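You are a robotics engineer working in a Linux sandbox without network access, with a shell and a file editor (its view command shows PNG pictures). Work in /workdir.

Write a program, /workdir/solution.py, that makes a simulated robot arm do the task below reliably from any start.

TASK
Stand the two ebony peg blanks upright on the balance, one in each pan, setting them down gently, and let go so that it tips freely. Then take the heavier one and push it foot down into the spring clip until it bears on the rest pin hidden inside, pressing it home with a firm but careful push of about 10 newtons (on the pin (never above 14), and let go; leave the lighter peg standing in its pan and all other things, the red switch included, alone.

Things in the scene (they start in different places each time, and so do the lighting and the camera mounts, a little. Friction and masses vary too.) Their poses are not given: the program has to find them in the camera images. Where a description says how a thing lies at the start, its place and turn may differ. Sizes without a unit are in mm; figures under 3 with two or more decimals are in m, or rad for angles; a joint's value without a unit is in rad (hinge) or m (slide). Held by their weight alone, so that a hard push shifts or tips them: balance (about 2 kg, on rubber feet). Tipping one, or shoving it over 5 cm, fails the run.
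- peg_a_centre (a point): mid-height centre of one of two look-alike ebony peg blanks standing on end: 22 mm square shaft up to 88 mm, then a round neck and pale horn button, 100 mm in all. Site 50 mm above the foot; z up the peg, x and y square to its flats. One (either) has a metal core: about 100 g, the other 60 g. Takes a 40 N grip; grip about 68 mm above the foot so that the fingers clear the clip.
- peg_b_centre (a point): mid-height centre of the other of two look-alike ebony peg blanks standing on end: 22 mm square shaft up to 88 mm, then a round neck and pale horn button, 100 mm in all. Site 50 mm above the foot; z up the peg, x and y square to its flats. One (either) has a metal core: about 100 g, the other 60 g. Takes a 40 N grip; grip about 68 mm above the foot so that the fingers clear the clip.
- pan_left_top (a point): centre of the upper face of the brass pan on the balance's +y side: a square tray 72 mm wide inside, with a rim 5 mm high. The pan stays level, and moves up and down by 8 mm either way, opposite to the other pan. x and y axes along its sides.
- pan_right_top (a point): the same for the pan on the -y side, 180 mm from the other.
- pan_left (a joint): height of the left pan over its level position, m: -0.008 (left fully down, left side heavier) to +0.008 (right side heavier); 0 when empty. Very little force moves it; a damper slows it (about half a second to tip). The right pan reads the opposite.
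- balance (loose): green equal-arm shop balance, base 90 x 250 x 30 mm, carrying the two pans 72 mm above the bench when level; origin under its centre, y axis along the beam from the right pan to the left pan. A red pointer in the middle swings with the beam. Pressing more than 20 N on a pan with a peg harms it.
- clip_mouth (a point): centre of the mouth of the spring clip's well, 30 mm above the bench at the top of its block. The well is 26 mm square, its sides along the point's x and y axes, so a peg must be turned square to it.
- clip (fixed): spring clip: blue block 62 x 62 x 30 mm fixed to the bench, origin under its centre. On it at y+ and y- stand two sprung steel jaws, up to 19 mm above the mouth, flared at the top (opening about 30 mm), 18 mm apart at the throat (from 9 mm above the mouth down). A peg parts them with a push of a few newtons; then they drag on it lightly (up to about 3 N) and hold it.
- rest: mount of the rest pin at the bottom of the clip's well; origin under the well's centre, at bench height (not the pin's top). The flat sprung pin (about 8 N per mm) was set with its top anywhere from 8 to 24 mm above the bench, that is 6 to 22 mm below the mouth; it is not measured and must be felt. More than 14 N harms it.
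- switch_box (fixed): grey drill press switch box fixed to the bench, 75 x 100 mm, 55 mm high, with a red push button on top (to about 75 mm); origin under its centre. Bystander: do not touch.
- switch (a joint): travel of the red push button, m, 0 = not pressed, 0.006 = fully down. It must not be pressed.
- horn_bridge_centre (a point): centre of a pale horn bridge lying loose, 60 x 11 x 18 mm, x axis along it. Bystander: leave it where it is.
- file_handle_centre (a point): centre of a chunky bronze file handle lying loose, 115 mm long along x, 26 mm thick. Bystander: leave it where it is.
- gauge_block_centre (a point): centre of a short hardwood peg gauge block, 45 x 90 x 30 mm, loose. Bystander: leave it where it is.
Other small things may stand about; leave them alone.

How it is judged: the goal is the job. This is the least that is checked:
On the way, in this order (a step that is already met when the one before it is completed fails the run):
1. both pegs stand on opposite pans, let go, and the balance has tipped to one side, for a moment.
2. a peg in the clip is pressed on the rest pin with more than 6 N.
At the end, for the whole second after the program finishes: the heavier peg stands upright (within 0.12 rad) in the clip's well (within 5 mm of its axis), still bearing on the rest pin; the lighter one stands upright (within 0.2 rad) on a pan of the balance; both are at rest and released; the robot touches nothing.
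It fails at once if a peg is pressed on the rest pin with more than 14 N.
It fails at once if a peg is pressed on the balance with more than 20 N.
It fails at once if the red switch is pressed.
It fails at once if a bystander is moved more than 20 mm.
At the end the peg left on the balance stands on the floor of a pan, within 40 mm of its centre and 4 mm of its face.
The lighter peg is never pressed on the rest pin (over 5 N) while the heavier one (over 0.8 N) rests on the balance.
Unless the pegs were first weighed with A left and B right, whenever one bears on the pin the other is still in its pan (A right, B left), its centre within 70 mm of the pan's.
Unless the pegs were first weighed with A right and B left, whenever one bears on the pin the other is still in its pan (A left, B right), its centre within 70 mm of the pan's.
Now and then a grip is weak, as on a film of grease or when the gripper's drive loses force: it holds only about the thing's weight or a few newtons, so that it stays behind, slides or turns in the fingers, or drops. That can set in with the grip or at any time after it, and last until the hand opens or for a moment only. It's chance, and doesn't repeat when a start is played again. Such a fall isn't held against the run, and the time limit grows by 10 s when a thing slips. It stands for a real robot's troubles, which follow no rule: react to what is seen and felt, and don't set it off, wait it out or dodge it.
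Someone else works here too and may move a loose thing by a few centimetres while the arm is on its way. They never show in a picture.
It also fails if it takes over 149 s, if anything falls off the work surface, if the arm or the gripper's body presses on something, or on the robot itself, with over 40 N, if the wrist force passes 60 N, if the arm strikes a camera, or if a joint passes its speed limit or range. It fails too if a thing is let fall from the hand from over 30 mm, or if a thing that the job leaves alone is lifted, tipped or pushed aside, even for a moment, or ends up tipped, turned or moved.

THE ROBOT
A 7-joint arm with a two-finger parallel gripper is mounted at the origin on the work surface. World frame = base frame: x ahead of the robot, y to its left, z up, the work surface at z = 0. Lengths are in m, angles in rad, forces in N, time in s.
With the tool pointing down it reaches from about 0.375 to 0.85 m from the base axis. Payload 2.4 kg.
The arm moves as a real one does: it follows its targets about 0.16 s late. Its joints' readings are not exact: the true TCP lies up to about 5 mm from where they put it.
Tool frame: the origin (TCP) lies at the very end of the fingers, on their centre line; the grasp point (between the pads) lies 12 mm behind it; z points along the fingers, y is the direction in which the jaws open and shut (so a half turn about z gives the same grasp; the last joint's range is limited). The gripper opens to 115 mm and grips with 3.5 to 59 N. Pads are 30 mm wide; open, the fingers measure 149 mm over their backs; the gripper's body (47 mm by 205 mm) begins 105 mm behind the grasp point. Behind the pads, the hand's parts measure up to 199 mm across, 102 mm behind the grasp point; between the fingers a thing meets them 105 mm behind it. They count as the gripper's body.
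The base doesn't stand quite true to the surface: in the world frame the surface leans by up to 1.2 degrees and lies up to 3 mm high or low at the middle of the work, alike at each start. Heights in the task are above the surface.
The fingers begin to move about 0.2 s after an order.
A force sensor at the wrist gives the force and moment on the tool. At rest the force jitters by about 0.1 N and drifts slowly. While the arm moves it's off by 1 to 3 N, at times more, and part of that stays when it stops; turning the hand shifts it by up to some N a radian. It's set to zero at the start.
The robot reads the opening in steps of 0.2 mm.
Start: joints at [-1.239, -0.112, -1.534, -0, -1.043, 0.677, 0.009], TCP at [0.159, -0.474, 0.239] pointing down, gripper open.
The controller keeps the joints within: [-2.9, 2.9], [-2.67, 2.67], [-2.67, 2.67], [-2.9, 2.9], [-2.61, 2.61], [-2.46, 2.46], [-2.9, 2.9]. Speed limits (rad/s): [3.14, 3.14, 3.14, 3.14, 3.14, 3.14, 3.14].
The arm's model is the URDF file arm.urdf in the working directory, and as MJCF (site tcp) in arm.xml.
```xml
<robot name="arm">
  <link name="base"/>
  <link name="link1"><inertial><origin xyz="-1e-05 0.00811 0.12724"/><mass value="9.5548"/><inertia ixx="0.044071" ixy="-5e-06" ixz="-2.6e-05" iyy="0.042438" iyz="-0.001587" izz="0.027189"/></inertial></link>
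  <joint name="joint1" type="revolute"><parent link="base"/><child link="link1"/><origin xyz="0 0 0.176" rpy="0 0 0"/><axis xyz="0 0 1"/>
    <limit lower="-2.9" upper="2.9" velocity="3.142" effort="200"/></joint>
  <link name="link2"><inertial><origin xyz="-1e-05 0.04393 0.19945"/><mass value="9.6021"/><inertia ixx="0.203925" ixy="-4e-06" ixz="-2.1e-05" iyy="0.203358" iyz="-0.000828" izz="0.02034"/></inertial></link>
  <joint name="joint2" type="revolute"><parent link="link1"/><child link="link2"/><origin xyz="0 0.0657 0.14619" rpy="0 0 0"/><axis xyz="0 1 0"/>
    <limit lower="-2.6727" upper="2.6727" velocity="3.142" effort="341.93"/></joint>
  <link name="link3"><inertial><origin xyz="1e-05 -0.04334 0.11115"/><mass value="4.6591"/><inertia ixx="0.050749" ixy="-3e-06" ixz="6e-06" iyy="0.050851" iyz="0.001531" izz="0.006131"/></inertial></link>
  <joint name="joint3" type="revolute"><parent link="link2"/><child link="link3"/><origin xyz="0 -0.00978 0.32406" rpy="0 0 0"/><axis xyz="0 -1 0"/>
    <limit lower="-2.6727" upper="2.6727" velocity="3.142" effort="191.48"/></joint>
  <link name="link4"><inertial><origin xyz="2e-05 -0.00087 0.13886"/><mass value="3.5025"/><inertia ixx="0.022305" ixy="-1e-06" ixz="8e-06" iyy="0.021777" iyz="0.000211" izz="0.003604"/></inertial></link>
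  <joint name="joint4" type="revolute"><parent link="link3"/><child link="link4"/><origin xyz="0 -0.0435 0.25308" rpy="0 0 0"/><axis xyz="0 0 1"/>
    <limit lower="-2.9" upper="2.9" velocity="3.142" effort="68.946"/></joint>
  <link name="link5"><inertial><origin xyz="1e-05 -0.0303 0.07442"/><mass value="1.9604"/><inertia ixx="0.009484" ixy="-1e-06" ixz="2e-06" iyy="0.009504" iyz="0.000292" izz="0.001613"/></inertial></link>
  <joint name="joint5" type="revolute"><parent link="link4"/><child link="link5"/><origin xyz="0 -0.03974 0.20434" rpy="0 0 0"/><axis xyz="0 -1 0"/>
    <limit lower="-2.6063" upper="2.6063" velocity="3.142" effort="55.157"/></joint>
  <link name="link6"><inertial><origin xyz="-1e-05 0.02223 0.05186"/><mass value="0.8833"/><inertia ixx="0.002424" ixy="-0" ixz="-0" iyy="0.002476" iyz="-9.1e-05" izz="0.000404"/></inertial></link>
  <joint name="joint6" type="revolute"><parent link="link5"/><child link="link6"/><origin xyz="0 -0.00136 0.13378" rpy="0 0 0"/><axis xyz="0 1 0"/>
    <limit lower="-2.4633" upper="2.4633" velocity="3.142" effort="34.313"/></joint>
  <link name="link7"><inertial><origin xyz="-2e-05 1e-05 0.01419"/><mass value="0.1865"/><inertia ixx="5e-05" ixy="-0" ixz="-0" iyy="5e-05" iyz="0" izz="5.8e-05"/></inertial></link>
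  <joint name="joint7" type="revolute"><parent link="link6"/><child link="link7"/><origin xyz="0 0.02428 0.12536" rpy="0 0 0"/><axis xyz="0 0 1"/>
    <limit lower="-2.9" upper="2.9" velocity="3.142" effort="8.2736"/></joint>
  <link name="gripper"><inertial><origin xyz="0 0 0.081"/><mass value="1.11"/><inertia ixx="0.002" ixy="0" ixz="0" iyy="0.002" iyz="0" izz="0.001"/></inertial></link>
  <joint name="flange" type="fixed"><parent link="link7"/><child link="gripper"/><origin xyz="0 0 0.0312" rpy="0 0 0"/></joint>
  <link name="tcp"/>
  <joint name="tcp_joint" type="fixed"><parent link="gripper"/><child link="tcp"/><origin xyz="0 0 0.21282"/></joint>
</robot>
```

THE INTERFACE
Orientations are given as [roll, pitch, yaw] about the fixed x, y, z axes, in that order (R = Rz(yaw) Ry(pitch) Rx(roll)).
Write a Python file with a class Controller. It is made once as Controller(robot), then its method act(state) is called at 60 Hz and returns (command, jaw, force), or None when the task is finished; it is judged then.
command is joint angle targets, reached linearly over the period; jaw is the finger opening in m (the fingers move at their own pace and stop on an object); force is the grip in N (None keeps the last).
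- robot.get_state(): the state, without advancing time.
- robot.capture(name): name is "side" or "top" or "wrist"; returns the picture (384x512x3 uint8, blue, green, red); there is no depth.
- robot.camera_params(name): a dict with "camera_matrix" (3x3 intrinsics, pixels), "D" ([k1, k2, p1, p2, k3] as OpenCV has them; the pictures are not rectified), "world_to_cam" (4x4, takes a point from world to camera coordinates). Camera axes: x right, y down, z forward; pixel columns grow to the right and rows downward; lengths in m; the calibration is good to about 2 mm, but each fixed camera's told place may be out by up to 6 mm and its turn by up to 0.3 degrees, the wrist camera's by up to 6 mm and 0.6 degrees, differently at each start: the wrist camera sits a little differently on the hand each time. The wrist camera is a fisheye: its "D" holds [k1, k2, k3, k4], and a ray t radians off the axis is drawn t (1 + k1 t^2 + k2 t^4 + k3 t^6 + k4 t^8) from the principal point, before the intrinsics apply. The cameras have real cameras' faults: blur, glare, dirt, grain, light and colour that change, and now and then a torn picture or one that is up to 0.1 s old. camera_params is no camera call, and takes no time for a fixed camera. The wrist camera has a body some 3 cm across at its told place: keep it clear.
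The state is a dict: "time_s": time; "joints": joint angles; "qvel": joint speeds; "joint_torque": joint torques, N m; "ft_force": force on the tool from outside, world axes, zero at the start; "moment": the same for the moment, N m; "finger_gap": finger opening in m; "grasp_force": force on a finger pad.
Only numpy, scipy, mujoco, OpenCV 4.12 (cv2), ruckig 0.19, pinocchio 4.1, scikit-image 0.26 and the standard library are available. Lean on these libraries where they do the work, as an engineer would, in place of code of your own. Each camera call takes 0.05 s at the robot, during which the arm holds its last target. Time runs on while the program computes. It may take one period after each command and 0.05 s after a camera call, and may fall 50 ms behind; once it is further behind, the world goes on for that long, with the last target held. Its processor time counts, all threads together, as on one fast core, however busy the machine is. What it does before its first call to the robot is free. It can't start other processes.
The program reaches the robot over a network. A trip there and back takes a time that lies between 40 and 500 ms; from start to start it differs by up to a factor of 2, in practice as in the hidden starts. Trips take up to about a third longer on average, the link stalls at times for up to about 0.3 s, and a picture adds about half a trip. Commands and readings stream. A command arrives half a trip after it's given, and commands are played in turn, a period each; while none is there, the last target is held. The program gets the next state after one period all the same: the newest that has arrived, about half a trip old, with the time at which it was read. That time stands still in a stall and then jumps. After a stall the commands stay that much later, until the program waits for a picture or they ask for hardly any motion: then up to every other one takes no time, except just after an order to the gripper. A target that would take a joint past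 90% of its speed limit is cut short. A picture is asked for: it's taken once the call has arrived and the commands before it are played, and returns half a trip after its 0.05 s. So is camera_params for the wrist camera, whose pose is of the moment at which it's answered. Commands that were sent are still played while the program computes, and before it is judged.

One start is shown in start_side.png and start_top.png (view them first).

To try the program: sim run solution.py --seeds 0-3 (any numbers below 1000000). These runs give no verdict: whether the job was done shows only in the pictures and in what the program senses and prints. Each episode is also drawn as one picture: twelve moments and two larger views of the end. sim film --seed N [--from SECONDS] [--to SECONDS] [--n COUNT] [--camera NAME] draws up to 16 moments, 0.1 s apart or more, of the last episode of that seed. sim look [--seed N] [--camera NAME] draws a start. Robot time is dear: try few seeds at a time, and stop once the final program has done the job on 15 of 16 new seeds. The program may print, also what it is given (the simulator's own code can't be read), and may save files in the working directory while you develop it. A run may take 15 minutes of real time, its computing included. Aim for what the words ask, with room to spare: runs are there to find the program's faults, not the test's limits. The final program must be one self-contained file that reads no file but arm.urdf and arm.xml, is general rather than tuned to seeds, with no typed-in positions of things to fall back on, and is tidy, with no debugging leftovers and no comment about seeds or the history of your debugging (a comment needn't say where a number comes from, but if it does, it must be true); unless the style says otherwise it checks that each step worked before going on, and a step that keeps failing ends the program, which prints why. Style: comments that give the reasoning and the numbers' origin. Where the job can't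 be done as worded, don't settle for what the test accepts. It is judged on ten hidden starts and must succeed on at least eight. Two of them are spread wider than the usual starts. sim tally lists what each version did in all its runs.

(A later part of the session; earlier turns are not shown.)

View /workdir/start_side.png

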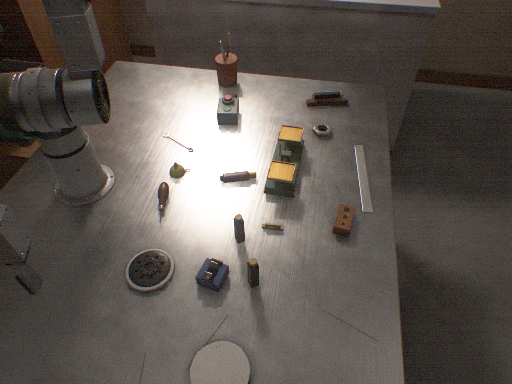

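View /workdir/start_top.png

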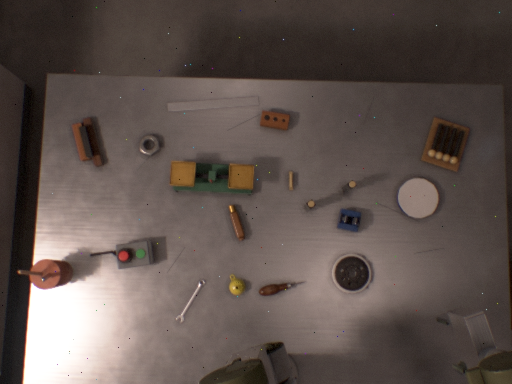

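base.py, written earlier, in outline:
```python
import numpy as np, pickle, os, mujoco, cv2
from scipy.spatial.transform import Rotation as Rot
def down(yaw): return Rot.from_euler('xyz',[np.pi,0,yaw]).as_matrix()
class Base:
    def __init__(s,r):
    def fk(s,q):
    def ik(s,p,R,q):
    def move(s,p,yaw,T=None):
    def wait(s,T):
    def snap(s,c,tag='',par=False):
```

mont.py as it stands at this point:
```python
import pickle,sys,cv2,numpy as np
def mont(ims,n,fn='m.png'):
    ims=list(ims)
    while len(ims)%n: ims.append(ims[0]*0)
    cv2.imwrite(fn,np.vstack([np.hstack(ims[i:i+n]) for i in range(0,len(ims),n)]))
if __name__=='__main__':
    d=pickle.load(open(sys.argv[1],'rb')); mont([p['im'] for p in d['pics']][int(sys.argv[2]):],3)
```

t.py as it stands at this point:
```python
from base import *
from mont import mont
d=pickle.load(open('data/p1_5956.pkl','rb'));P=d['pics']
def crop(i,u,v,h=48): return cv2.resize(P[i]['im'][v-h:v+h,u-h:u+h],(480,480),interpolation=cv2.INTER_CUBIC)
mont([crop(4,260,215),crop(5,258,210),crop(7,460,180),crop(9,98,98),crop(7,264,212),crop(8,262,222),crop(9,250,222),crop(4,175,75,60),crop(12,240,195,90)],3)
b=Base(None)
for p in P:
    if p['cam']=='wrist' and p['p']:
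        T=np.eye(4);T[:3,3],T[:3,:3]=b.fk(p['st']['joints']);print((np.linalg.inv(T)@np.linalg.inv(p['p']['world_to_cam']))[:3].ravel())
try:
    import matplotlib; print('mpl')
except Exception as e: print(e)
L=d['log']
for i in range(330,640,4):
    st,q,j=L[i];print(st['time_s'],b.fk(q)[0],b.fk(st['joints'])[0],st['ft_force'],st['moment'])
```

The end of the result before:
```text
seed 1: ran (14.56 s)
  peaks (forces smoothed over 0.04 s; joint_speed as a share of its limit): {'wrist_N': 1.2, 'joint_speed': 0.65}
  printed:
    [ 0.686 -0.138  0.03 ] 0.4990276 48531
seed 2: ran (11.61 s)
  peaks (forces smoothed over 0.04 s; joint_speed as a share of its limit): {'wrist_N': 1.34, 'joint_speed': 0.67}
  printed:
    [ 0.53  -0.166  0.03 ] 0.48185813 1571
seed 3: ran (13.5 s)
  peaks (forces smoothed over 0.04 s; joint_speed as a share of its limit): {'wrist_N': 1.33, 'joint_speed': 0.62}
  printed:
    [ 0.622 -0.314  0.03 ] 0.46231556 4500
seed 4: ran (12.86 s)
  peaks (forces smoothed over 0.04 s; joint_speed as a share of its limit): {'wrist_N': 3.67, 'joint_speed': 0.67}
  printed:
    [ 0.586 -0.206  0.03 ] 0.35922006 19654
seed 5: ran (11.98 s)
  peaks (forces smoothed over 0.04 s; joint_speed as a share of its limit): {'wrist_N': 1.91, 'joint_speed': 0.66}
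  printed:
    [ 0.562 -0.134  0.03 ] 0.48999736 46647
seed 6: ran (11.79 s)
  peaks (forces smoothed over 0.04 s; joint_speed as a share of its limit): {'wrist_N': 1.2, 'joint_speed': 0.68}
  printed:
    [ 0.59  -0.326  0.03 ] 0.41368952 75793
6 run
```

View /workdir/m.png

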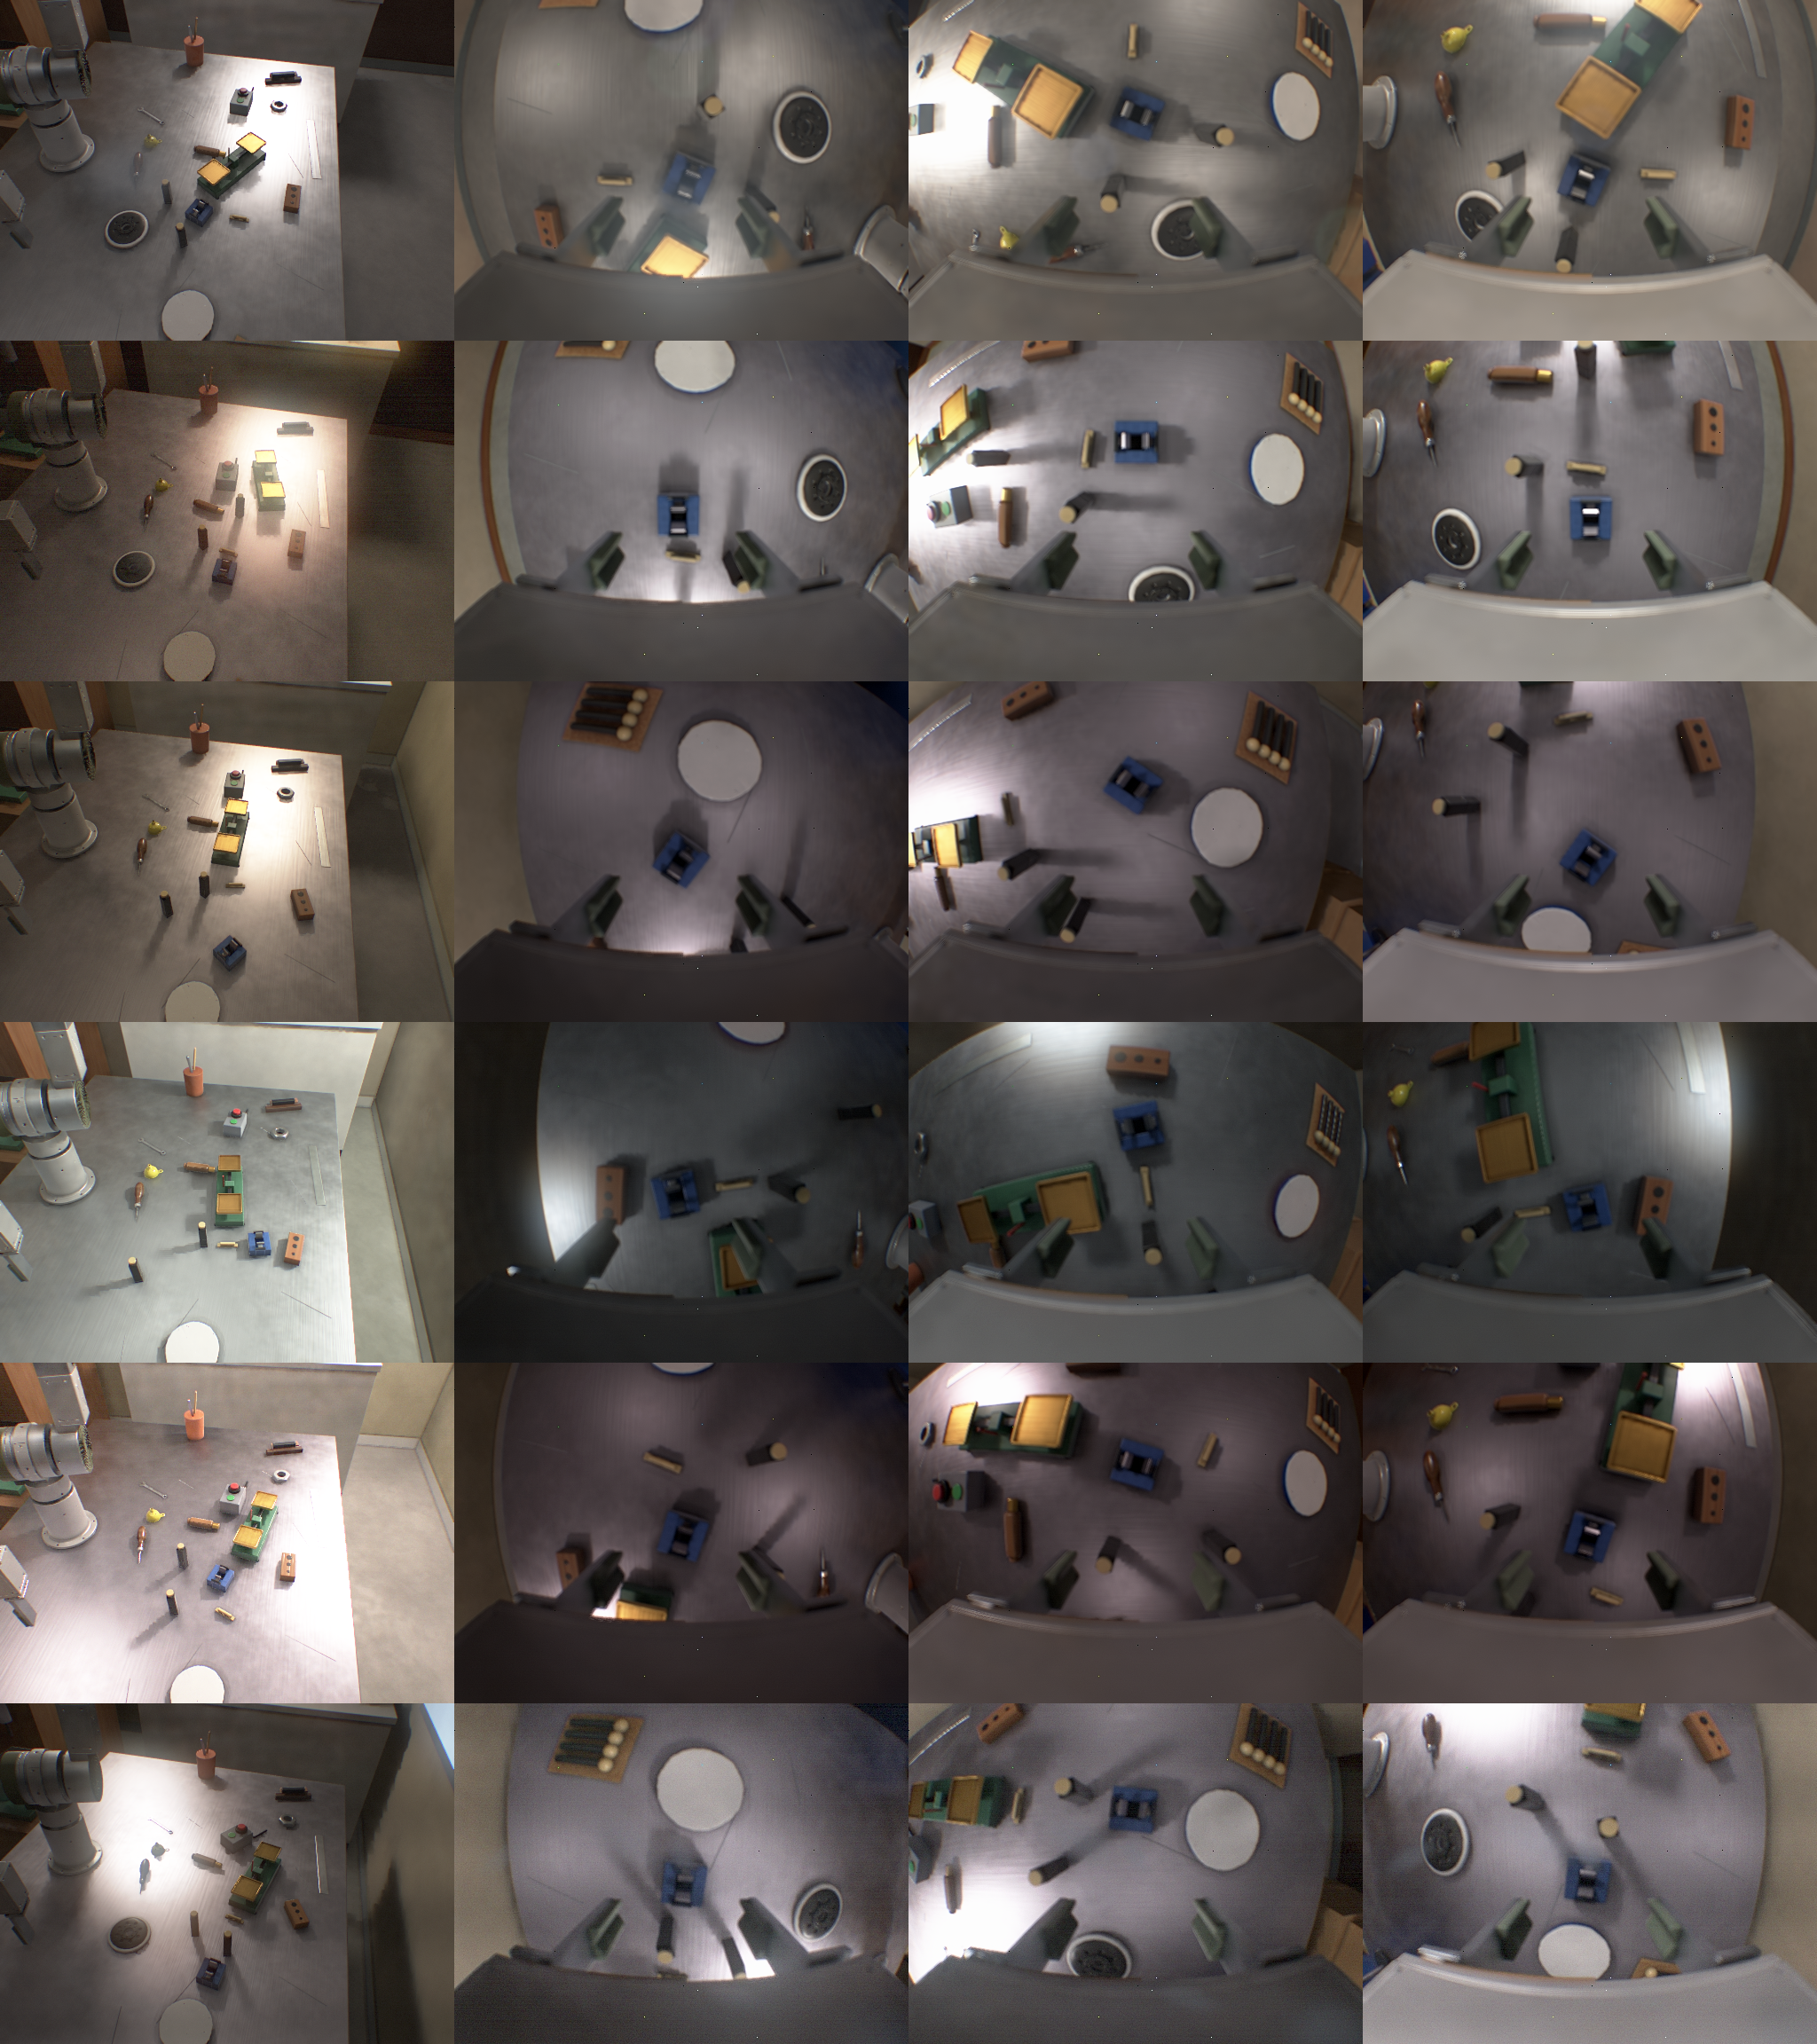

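```bash
cd /workdir; cat > vis.py <<'E'
import itertools

import cv2
import mujoco
import numpy as np
import ruckig
from scipy.optimize import least_squares

# Sizes from the task text, in metres, unless a comment says otherwise.
PEG_SIDE, PEG_SHAFT, PEG_LENGTH = 0.022, 0.088, 0.100
BUTTON_RADIUS, BUTTON_THICK = 0.010, 0.005  # measured in wrist pictures
CLIP_SIDE, CLIP_MOUTH, CLIP_JAW_TOP = 0.062, 0.030, 0.049
PIN_LOWEST, PIN_HIGHEST = 0.008, 0.024
PAN_LEVEL, PAN_TRAVEL, PAN_ARM, PAN_RIM = 0.072, 0.008, 0.090, 0.005
PAN_OUTSIDE, PAN_FLOOR = 0.078, 0.003  # measured in wrist pictures
PAD_BACK, JAW_OPEN = 0.012, 0.115


# ---------------------------------------------------------------- geometry

def pose(xyz=(0, 0, 0), rotvec=(0, 0, 0)):
    T = np.eye(4)
    T[:3, :3] = cv2.Rodrigues(np.array(rotvec, float))[0]
    T[:3, 3] = xyz
    return T


def upright(x, y, z, yaw):
    return pose((x, y, z), (0, 0, yaw))


def apply(T, points):
    return np.asarray(points) @ T[:3, :3].T + T[:3, 3]


def yaw_of(T):
    return np.arctan2(T[1, 0], T[0, 0])


def wrap(angle, period=2 * np.pi):
    return (angle + period / 2) % period - period / 2


def box(xs, ys, zs):
    return np.array(list(itertools.product(xs, ys, zs)), float)


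def square(side, zs, y=0.0):
    return box((-side / 2, side / 2), (y - side / 2, y + side / 2), zs)


inv = np.linalg.inv


# ---------------------------------------------------------------- pictures

# Weights on a view's channels (lightness, yellowness, greenness) which are
# larger inside an outline than outside it.
DARK, YELLOW, BLUE, GREEN = np.array([[-1, 0, 0], [0, 1, 0], [0, -1, 0], [0, 0, 1]], np.float32)


class View:
    """One picture, its colours relative to the grey bench, and where it was taken."""

    def __init__(self, image, params, camera, hand=None, gap=None):
        self.K, self.D = params["camera_matrix"], params["D"]
        self.camera, self.hand = camera, hand
        self.clear = np.ones(image.shape[:2], np.float32)
        if hand is not None:
            self._mask_hand(gap)
        # Only stuck pixels are replaced: a plain median would wipe out a
        # peg's button, which is 7 pixels wide in the top camera.
        median = cv2.medianBlur(image, 3)
        image = np.where(cv2.absdiff(image, median) > 45, median, image).astype(np.float32)
        middle = np.s_[70:290:4, 110:400:4]
        pixels = image[middle][self.clear[middle] > 0] + 1
        image /= np.median(pixels / pixels.mean(1, keepdims=True), 0)
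        mix = np.array([[1 / 3, 1 / 3, 1 / 3], [-1, 0.4, 0.6], [-0.2, 1, -0.8]], np.float32)
        channels = cv2.transform(cv2.GaussianBlur(image, (0, 0), 0.6), mix)
        # Dividing by the local lightness evens out glare and shade.
        self.channels = channels / (cv2.blur(channels[..., 0], (61, 61))[..., None] + 10)

    def _mask_hand(self, gap):
        """Mark what the gripper hides; the outlines were matched to wrist pictures."""
        ys = np.linspace(-0.3, 0.3, 41)
        body = self.project(apply(self.hand, [(-0.026, y, -0.115) for y in ys]))
        rows = self.clear.shape[0]
        outlines = [np.vstack([body, (body[-1, 0], 2 * rows), (body[0, 0], 2 * rows)])]
        for side in (-1, 1):
            finger = np.vstack([box((-0.016, 0.016), (0, 0.012), (0.001,)),
                                box((-0.018, 0.018), (0, 0.030), (-0.11,))])
            finger[:, 1] = side * (finger[:, 1] + gap / 2 - 0.001)
            outlines.append(cv2.convexHull(self.project(apply(self.hand, finger)).astype(np.float32)))
        for outline in outlines:
            cv2.fillPoly(self.clear, [np.int32(np.round(outline))], 0)

    def project(self, points, camera=None):
        camera = self.camera if camera is None else camera
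        c = (points - camera[:3, 3]) @ camera[:3, :3]
        if len(self.D) == 4:
            r = np.hypot(c[..., 0], c[..., 1]) + 1e-12
            t = np.arctan2(r, c[..., 2])
            k1, k2, k3, k4 = self.D
            s = t * t
            n = c[..., :2] * (t * (1 + s * (k1 + s * (k2 + s * (k3 + s * k4)))) / r)[..., None]
        else:
            x, y = c[..., 0] / c[..., 2], c[..., 1] / c[..., 2]
            k1, k2, p1, p2, k3 = self.D
            s = x * x + y * y
            gain = 1 + s * (k1 + s * (k2 + s * k3)) + 2 * (p1 * y + p2 * x)
            n = np.stack([x * gain + p2 * s, y * gain + p1 * s], -1)
        return n * (self.K[0, 0], self.K[1, 1]) + self.K[:2, 2]

    def colours(self, pixels):
        return cv2.remap(self.channels, np.float32(pixels), None, cv2.INTER_LINEAR,
                         borderMode=cv2.BORDER_REPLICATE)

    def sees(self, pixels):
        return cv2.remap(self.clear, np.float32(pixels), None, cv2.INTER_NEAREST)


# ---------------------------------------------------------------- models

class Thing:
    """A pose and convex parts (vertices, colour rule), the nearer parts first.

    A part's rule is a channel weighting, ANY for an edge of whatever colour,
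    or None for a part that only hides those after it.
    """

    ANY = "any"
    symmetry = np.pi

    def __init__(self, T):
        self.T = T

    @property
    def xy(self):
        return self.T[:2, 3]

    def usable(self, a, b):
        return True


class Peg(Thing):
    symmetry = np.pi / 2

    def parts(self):
        turn = np.linspace(0, 2 * np.pi, 14, endpoint=False)
        button = np.array([(BUTTON_RADIUS * np.cos(a), BUTTON_RADIUS * np.sin(a), z)
                           for a in turn for z in (PEG_LENGTH - BUTTON_THICK, PEG_LENGTH)])
        return [(button, self.ANY), (square(PEG_SIDE, (PEG_SHAFT,)), DARK),
                (square(PEG_SIDE, (0, PEG_SHAFT)), DARK)]

    
class Clip(Thing):
    def parts(self):
        jaws = box((-0.016, 0.016), (-0.036, 0.036), (CLIP_MOUTH, CLIP_JAW_TOP))
        return [(jaws, None), (square(CLIP_SIDE, (0, CLIP_MOUTH)), BLUE)]

    def usable(self, a, b):
        # The block's sides mirror the bench, so only the top face's edges are sharp.
        return min(a[2], b[2]) > 0


class Balance(Thing):
    def __init__(self, T, tip=0.0):
        super().__init__(T)
        self.tip = tip

    def pan(self, side):
        """Centre of the upper face of the pan on side +1 or -1."""
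        return apply(self.T, (0, side * PAN_ARM, PAN_LEVEL + side * self.tip))

    def parts(self):
        heights = np.array([PAN_LEVEL - PAN_FLOOR, PAN_LEVEL + PAN_RIM])
        return [(square(PAN_OUTSIDE, heights + side * self.tip, side * PAN_ARM), YELLOW)
                for side in (1, -1)]


class Outline:
    """Short pieces of a thing's visible outline in one view."""

    PIECE = 5  # pixels

    def __init__(self, thing, view, hidden_by=()):
        self.view = view
        covers = [cv2.convexHull(np.float32(view.project(apply(other.T, vertices))))
                  for other in hidden_by for vertices, _ in other.parts()]
        points, steps, rules, cover_counts = [], [], [], []
        for vertices, rule in thing.parts():
            corners = np.float32(view.project(apply(thing.T, vertices)))
            hull = cv2.convexHull(corners, returnPoints=False).ravel()
            for i, j in zip(hull, np.roll(hull, -1)):
                a, b = vertices[i], vertices[j]
                if rule is None or not thing.usable(a, b):
                    continue
                count = max(1, round(float(np.hypot(*(corners[i] - corners[j]))) / self.PIECE))
                points += [a + (b - a) * (k + 0.5) / count for k in range(count)]
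                steps += [(b - a) * 0.01] * count
                rules += [np.zeros(3) if rule is Thing.ANY else rule] * count
                cover_counts += [len(covers)] * count
            covers.append(corners[hull])
        points = np.reshape(points, (-1, 3))
        pixels = view.project(apply(thing.T, points))
        along = view.project(apply(thing.T, points + steps)) - pixels
        along /= np.linalg.norm(along, axis=1, keepdims=True) + 1e-12
        outward = np.c_[along[:, 1], -along[:, 0]]
        keep = view.sees(pixels + 2 * np.array([outward, -outward])).min(0) > 0
        keep &= [all(cv2.pointPolygonTest(cover, tuple(pixel), True) < -1.5 for cover in covers[:n])
                 for pixel, n in zip(pixels, cover_counts)]
        self.points, self.pixels = points[keep], pixels[keep]
        self.along, self.outward = along[keep], outward[keep]
        self.rules = np.float32(rules)[keep]

    def _contrast(self, step):
        """How strongly colour steps (piece, sample, channel) look like each piece's edge."""
        free = ~self.rules.any(1)
        contrast = np.einsum("psc,pc->ps", step, self.rules)
        contrast[free] = np.hypot(0.5 * step[free, :, 0], step[free, :, 1])
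        return contrast

    def scores(self, shifts):
        """Share (0..1) of the outline that lies on an edge, for each shift in pixels."""
        if len(self.pixels) < 6:
            return np.zeros(len(shifts))
        at = self.pixels[:, None] + shifts
        reach = 1.2 * self.outward[:, None]
        contrast = self._contrast(self.view.colours(at - reach) - self.view.colours(at + reach))
        return np.mean(contrast / (np.abs(contrast) + 0.08) * self.view.sees(at), 0)

    def score(self):
        return self.scores(np.zeros((1, 2)))[0]

    def snap(self, reach):
        """Move each piece onto the best edge within reach pixels, and weigh it."""
        offsets = np.arange(-reach - 1, reach + 1.01, 0.25)
        line = self.pixels[:, None] + offsets[:, None] * self.outward[:, None]
        profile = np.mean([self.view.colours(line + k * self.along[:, None]) for k in (-1.5, 0, 1.5)], 0)
        contrast = self._contrast(profile[:, :-8] - profile[:, 8:])
        contrast = cv2.GaussianBlur(contrast, (9, 1), 2, borderType=cv2.BORDER_REPLICATE)
        offsets = offsets[4:-4]
        peak = np.zeros(contrast.shape, bool)
        peak[:, 1:-1] = (contrast[:, 1:-1] >= contrast[:, :-2]) & (contrast[:, 1:-1] > contrast[:, 2:])
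        contrast = np.maximum(contrast, 0) * peak
        best = np.argmax(contrast * np.exp(-(offsets / reach) ** 2), 1)
        strength = contrast[np.arange(len(best)), best]
        self.found = self.pixels + offsets[best, None] * self.outward
        self.weights = strength ** 2 / (strength ** 2 + 0.06 ** 2)

    def misfit(self, T, camera=None):
        """Cauchy-softened distances to the snapped edges, in units of their 0.6 pixel scatter."""
        away = self.view.project(apply(T, self.points), camera) - self.found
        r = (away * self.outward).sum(1) / 0.6
        return self.weights * np.sign(r) * np.sqrt(np.log1p(r * r))


def snapped(thing, views, reach, hidden_by=()):
    outlines = [Outline(thing, view, hidden_by) for view in views]
    outlines = [outline for outline in outlines if len(outline.pixels) >= 6]
    for outline in outlines:
        outline.snap(reach)
    return outlines


def refine(thing, views, spread, hidden_by=(), reaches=(4, 2.5)):
    """Fit the thing's pose to the edges; spread is the doubt in its own x, y, z and turns."""
    start, spread, x = thing.T, np.array(spread), np.zeros(6)

    def moved(x):
        return start @ pose(*np.split(x * spread, 2))

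    for reach in reaches:
        outlines = snapped(thing, views, reach, hidden_by)
        x = least_squares(lambda x: np.concatenate([o.misfit(moved(x)) for o in outlines] + [x]),
                          x, max_nfev=8).x
        thing.T = moved(x)
    return Outline(thing, views[-1], hidden_by).score()


def search(thing, view, radius, turns, hidden_by=()):
    """Slide and turn the thing over its support to where its outline fits best."""
    start, best = thing.T, -np.inf
    ticks = np.arange(-radius, radius + 1e-6, 0.0015)
    slides = box(ticks, ticks, (0,))
    centre = apply(start, np.mean([vertices.mean(0) for vertices, _ in thing.parts()], 0))
    shifts = view.project(centre + slides) - view.project(centre)
    for turn in turns:
        thing.T = start @ upright(0, 0, 0, turn)
        scores = Outline(thing, view, hidden_by).scores(shifts)
        if scores.max() > best:
            best, found = scores.max(), pose(slides[scores.argmax()]) @ thing.T
    thing.T = found
    return best


def calibrate(views, things, mount):
    """Solve for the wrist camera's true mount, the bench's plane and the things on it.

    A mount error turns with the hand while the things stay put, so views half
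    a turn apart tell the two apart. The spreads follow the task's tolerances.
    """
    spread = np.r_[[0.004] * 3, [0.006] * 3, 0.004, 0.012, 0.012, [0.02, 0.02, 0.3] * len(things)]
    starts, pivot, x = [thing.T for thing in things], upright(*things[0].xy, 0, 0), np.zeros(len(spread))

    def unpack(x):
        v = x * spread
        bench = pivot @ pose((0, 0, v[6]), (v[7], v[8], 0)) @ inv(pivot)
        return (mount @ pose(v[:3], v[3:6]), bench,
                [bench @ T @ upright(a, b, 0, c) for T, (a, b, c) in zip(starts, v[9:].reshape(-1, 3))])

    def misfit(x):
        true_mount, _, poses = unpack(x)
        return np.concatenate([o.misfit(T, o.view.hand @ true_mount)
                               for T, group in zip(poses, outlines) for o in group] + [x])

    for reach in (9, 5, 3, 2.5):
        outlines = [snapped(thing, views, reach) for thing in things]
        x = least_squares(misfit, x, max_nfev=6).x
        true_mount, bench, poses = unpack(x)
        for thing, T in zip(things, poses):
            thing.T = T
        for view in views:
            view.camera = view.hand @ true_mount
    return true_mount, bench


# ---------------------------------------------------------------- first finds

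CELL = 0.003  # about one pixel of the fixed cameras
GRID = np.stack(np.meshgrid(np.arange(0.15, 0.9, CELL), np.arange(-0.65, 0.65, CELL), indexing="ij"), -1)
IN_REACH = np.abs(np.linalg.norm(GRID, axis=-1) - 0.61) < 0.28  # the arm's reach, and 4 cm more


def plan_view(view, height):
    """The view's channels redrawn on GRID at a height, and where they are seen."""
    pixels = view.project(np.dstack([GRID, np.full(GRID.shape[:2], height)]))
    return view.colours(pixels), view.sees(pixels)


def shifted(layer, dx, dy):
    """The layer's values at an offset in metres from each cell."""
    M = np.float32([[1, 0, -dy / CELL], [0, 1, -dx / CELL]])
    return cv2.warpAffine(layer, M, layer.shape[::-1])


def peak_of(score):
    cell = np.unravel_index(np.argmax(score * IN_REACH), score.shape)
    return score[cell], GRID[cell]


def find_clip(views):
    """The bluest block-sized patch; its turn is left to the wrist camera."""
    blue = sum(np.clip(plan_view(view, CLIP_MOUTH)[0] @ BLUE, -0.1, 0.3) for view in views)
    size = round(CLIP_SIDE / CELL)
    _, xy = peak_of(cv2.blur(blue, (size, size)) - cv2.blur(blue, (2 * size + 1,) * 2))
    return Clip(upright(*xy, 0, 0))


def find_balance(views):
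    """Two yellow patches 180 mm apart with green between them."""
    yellow = sum(np.clip(plan_view(view, PAN_LEVEL)[0] @ YELLOW, 0, 0.3) for view in views)
    green = sum(np.clip(plan_view(view, 0.03)[0] @ GREEN, 0, 0.1) for view in views)
    size = round(PAN_OUTSIDE / CELL) - 1
    yellow, green = cv2.blur(yellow, (size, size)), cv2.blur(green, (size, size))
    options = []
    for yaw in np.radians(np.arange(-90, 90, 3)):
        dx, dy = -PAN_ARM * np.sin(yaw), PAN_ARM * np.cos(yaw)
        score, xy = peak_of(np.minimum(shifted(yellow, dx, dy), shifted(yellow, -dx, -dy)) + green)
        options.append((score, *xy, 0, yaw))
    return Balance(upright(*max(options)[1:]))


def peg_evidence(view):
    """For each cell: is there a yellowish dot 100 mm up, with a dark bar under it?"""
    layer, seen = plan_view(view, PEG_LENGTH - 0.001)
    yellow = cv2.blur(layer @ YELLOW, (3, 3))
    ring = [shifted(yellow, 0.018 * np.cos(a), 0.018 * np.sin(a)) for a in np.arange(8) * np.pi / 4]
    button = np.maximum(yellow - np.max(ring, 0), 0)
    ray = GRID - view.camera[:2, 3]
    across = 0.021 * ray[..., ::-1] * (1, -1) / np.linalg.norm(ray, axis=-1, keepdims=True)
    beside = [np.float32((GRID + k * across - GRID[0, 0])[..., ::-1] / CELL) for k in (-1, 1)]
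    light = np.mean([plan_view(view, height)[0][..., 0] for height in (0.02, 0.045, 0.07)], 0)
    flanks = np.min([cv2.remap(light, cells, None, cv2.INTER_LINEAR) for cells in beside], 0)
    shaft = np.maximum(flanks - light, 0)
    return seen * (0.6 * button / (button + 0.1) + 0.4 * shaft / (shaft + 0.2)), seen


def find_pegs(views, count):
    """The likeliest places of standing pegs, best first, with their scores."""
    evidence, seen = zip(*map(peg_evidence, views))
    # The cameras may disagree by about a centimetre, so each one's vote is widened.
    votes = sum(cv2.GaussianBlur(cv2.dilate(e, np.ones((5, 5))), (0, 0), 1) for e in evidence)
    score = votes / (sum(seen) + 0.5)
    found = []
    for _ in range(count):
        value, xy = peak_of(score)
        found.append((value, Peg(upright(*xy, 0, 0))))
        score[np.linalg.norm(GRID - xy, axis=-1) < 0.035] = 0
    return found
E
cat > dev.py <<'E'
import pickle,glob,os,time,sys
from vis import *
from base import Base
from mont import mont
b=Base(None)
def fk(q):
    T=np.eye(4);T[:3,3],T[:3,:3]=b.fk(q);return T
def load(f):
    P=pickle.load(open(f,'rb'))['pics']
    wp=P[2]['p'];M=inv(fk(P[2]['st']['joints']))@inv(wp['world_to_cam'])
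    V=[]
    for p in P:
        if p['cam']=='wrist':
            H=fk(p['st']['joints']);v=View(p['im'],wp,H@M,H,p['st']['finger_gap'])
        else: v=View(p['im'],p['p'],inv(p['p']['world_to_cam']))
        v.im=p['im'];V.append(v)
    return V,M
def draw(t,v,S=300,hid=()):
    px=np.vstack([v.project(apply(t.T,p)) for p,_ in t.parts()]);c=(px.min(0)+px.max(0))/2;h=max(np.ptp(px,axis=0).max()/2+8,25);k=S/2/h
    A=np.array([[k,0,S/2-k*c[0]],[0,k,S/2-k*c[1]]]);im=cv2.warpAffine(v.im,A,(S,S),flags=cv2.INTER_CUBIC)
    im=np.clip(im*(120/(im.mean()+1)),0,255).astype('u1')
    o=Outline(t,v,hid)
    for p in o.pixels: cv2.circle(im,tuple(np.int32(np.round(A@np.r_[p,1]))),1,(0,0,255),-1)
    cv2.putText(im,'%.2f'%o.score(),(2,14),0,.5,(0,255,0));return im
E
cat > t.py <<'E'
from dev import *
ims=[]
for f in sorted(glob.glob('data/p2*'))+['data/p1_5956.pkl']:
    V,M=load(f);t0=time.process_time()
    W=V[3:6] if 'p2' in f else [V[6],V[10],V[9]]
    c=find_clip(V[:2]);B=find_balance(V[:2]);t1=time.process_time();P=find_pegs(V[:2],4);t2=time.process_time()
    print(f,c.xy,B.xy,yaw_of(B.T),[(round(float(s),2),p.xy) for s,p in P])
    P=find_pegs(V[:2]+W,4);print('   ',[(round(float(s),2),p.xy) for s,p in P])
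    P=[p for s,p in P[:2]]
    t3=time.process_time()
    print(search(c,W[0],.02,np.radians(np.arange(-90,90,5))),yaw_of(c.T))
    t4=time.process_time()
    M2,S=calibrate(W,[c,B]+P,M)
    print('  told',M[:3,3],'true',M2[:3,3],np.degrees(cv2.Rodrigues((inv(M)@M2)[:3,:3])[0].ravel()),'bench',np.degrees(S[:2,2]),apply(S,(.55,-.1,0))[2],'t',t1-t0,t2-t1,t4-t3,time.process_time()-t4)
    ims+=[draw(c,v,200) for v in W]+[draw(B,W[1],200)]+[draw(p,v,200) for p in P for v in W]
mont(ims,10)
V,M=load('data/p1_5956.pkl');mont([(v.im*(.6+.4*v.clear[...,None])).astype('u1') for v in (V[9],V[10],V[11])],3,'m2.png')
E
python3 t.py
```

View /workdir/m.png

View /workdir/m2.png

```text
data/p2_1571.pkl [ 0.528 -0.167] [0.6   0.031] -0.5235987755982988 [(0.56, array([ 0.501, -0.266])), (0.52, array([ 0.417, -0.128])), (0.31, array([0.573, 0.385])), (0.29, array([ 0.636, -0.524]))]
    [(0.61, array([ 0.414, -0.134])), (0.6, array([ 0.498, -0.269])), (0.31, array([0.573, 0.385])), (0.27, array([ 0.615, -0.167]))]
0.6091666 -0.3490658503988659
  told [-0.0816 -0.0042 -0.1938] true [-0.0852 -0.0039 -0.1941] [ 0.1352 -0.1307 -0.4226] bench [-0.4095  0.3752] -0.0004629850812457323 t 0.08880735000000006 0.060143059999999915 0.021267369999999897 0.7714444900000001
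data/p2_19654.pkl [ 0.585 -0.203] [0.657 0.199] 0.3665191429188092 [(0.49, array([ 0.492, -0.125])), (0.43, array([0.579, 0.034])), (0.33, array([ 0.696, -0.515])), (0.32, array([ 0.576, -0.188]))]
    [(0.73, array([ 0.498, -0.128])), (0.56, array([0.579, 0.034])), (0.3, array([ 0.576, -0.182])), (0.29, array([0.501, 0.169]))]
0.7359098 0.0
  told [-0.0816 -0.0042 -0.194 ] true [-0.0799 -0.007  -0.1967] [ 0.1276 -0.3586  0.0734] bench [-0.645  1.125] -0.005266339580051625 t 0.23252691999999975 0.05504262000000004 0.020538100000000004 0.16095895999999987
data/p2_4500.pkl [ 0.624 -0.314] [0.552 0.112] 0.0 [(0.54, array([ 0.426, -0.221])), (0.48, array([ 0.513, -0.14 ])), (0.29, array([0.51 , 0.394])), (0.29, array([0.516, 0.355]))]
    [(0.66, array([ 0.426, -0.224])), (0.61, array([ 0.513, -0.137])), (0.29, array([0.51 , 0.394])), (0.29, array([0.516, 0.355]))]
0.74860144 -0.6108652381980153
  told [-0.0816 -0.0042 -0.194 ] true [-0.082  -0.0048 -0.1928] [-0.0293  0.1122 -0.1888] bench [-0.2637  0.4607] -0.0008268322654579156 t 0.08354287000000005 0.05488895000000005 0.02074334000000011 0.15385053000000015
data/p2_46647.pkl [ 0.561 -0.134] [0.645 0.091] -0.20943951023931953 [(0.52, array([ 0.444, -0.254])), (0.49, array([ 0.435, -0.095])), (0.33, array([ 0.675, -0.518])), (0.32, array([0.543, 0.22 ]))]
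    [(0.64, array([ 0.432, -0.098])), (0.62, array([ 0.447, -0.257])), (0.35, array([0.549, 0.202])), (0.31, array([ 0.558, -0.134]))]
0.8008352 -0.2617993877991494
  told [-0.0816 -0.0042 -0.194 ] true [-0.077  -0.0041 -0.1948] [-0.003  -0.1404 -0.2287] bench [-0.1882  1.0339] -0.001520377899930638 t 0.08339821000000036 0.05475469999999971 0.02046682000000022 0.18802193000000011
data/p2_48531.pkl [ 0.687 -0.137] [0.57  0.046] 0.15707963267948966 [(0.52, array([ 0.522, -0.158])), (0.45, array([ 0.372, -0.299])), (0.32, array([0.531, 0.388])), (0.31, array([ 0.666, -0.53 ]))]
    [(0.65, array([ 0.522, -0.161])), (0.55, array([ 0.372, -0.299])), (0.38, array([0.552, 0.031])), (0.37, array([0.531, 0.391]))]
0.7599274 0.2617993877991494
  told [-0.0816 -0.0042 -0.194 ] true [-0.084  -0.0111 -0.1929] [ 0.005  -0.3445 -0.1116] bench [-0.085 -0.04 ] 0.0009492848535735729 t 0.08124165999999988 0.05367973000000026 0.020961799999999364 0.1783809999999999
data/p2_75793.pkl [ 0.591 -0.32 ] [0.651 0.04 ] -0.20943951023931953 [(0.55, array([ 0.612, -0.242])), (0.48, array([ 0.507, -0.2  ])), (0.28, array([ 0.786, -0.077])), (0.27, array([ 0.534, -0.248]))]
    [(0.74, array([ 0.612, -0.242])), (0.59, array([ 0.507, -0.203])), (0.32, array([ 0.78 , -0.041])), (0.29, array([ 0.531, -0.242]))]
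0.6437388 -0.08726646259971647
  told [-0.0816 -0.0042 -0.1939] true [-0.0812 -0.0028 -0.1922] [0.1904 0.097  0.0137] bench [-0.3743  0.3783] 6.0652782206907334e-05 t 0.08549350000000011 0.05505177000000039 0.020465349999999383 0.18335371000000045
data/p1_5956.pkl [ 0.624 -0.272] [0.651 0.055] -0.20943951023931953 [(0.58, array([ 0.384, -0.32 ])), (0.5, array([ 0.468, -0.128])), (0.27, array([ 0.669, -0.542])), (0.27, array([ 0.627, -0.521]))]
    [(0.63, array([ 0.378, -0.32 ])), (0.58, array([ 0.468, -0.128])), (0.26, array([ 0.6  , -0.068])), (0.26, array([0.717, 0.403]))]
0.73458 -0.2617993877991494
  told [-0.0816 -0.0042 -0.194 ] true [-0.0845 -0.0023 -0.1937] [0.2287 0.3448 0.1396] bench [-0.4614  0.6439] -0.0022227284467825938 t 0.08211169999999957 0.05450978000000006 0.022461210000000342 0.14952994899999972
```

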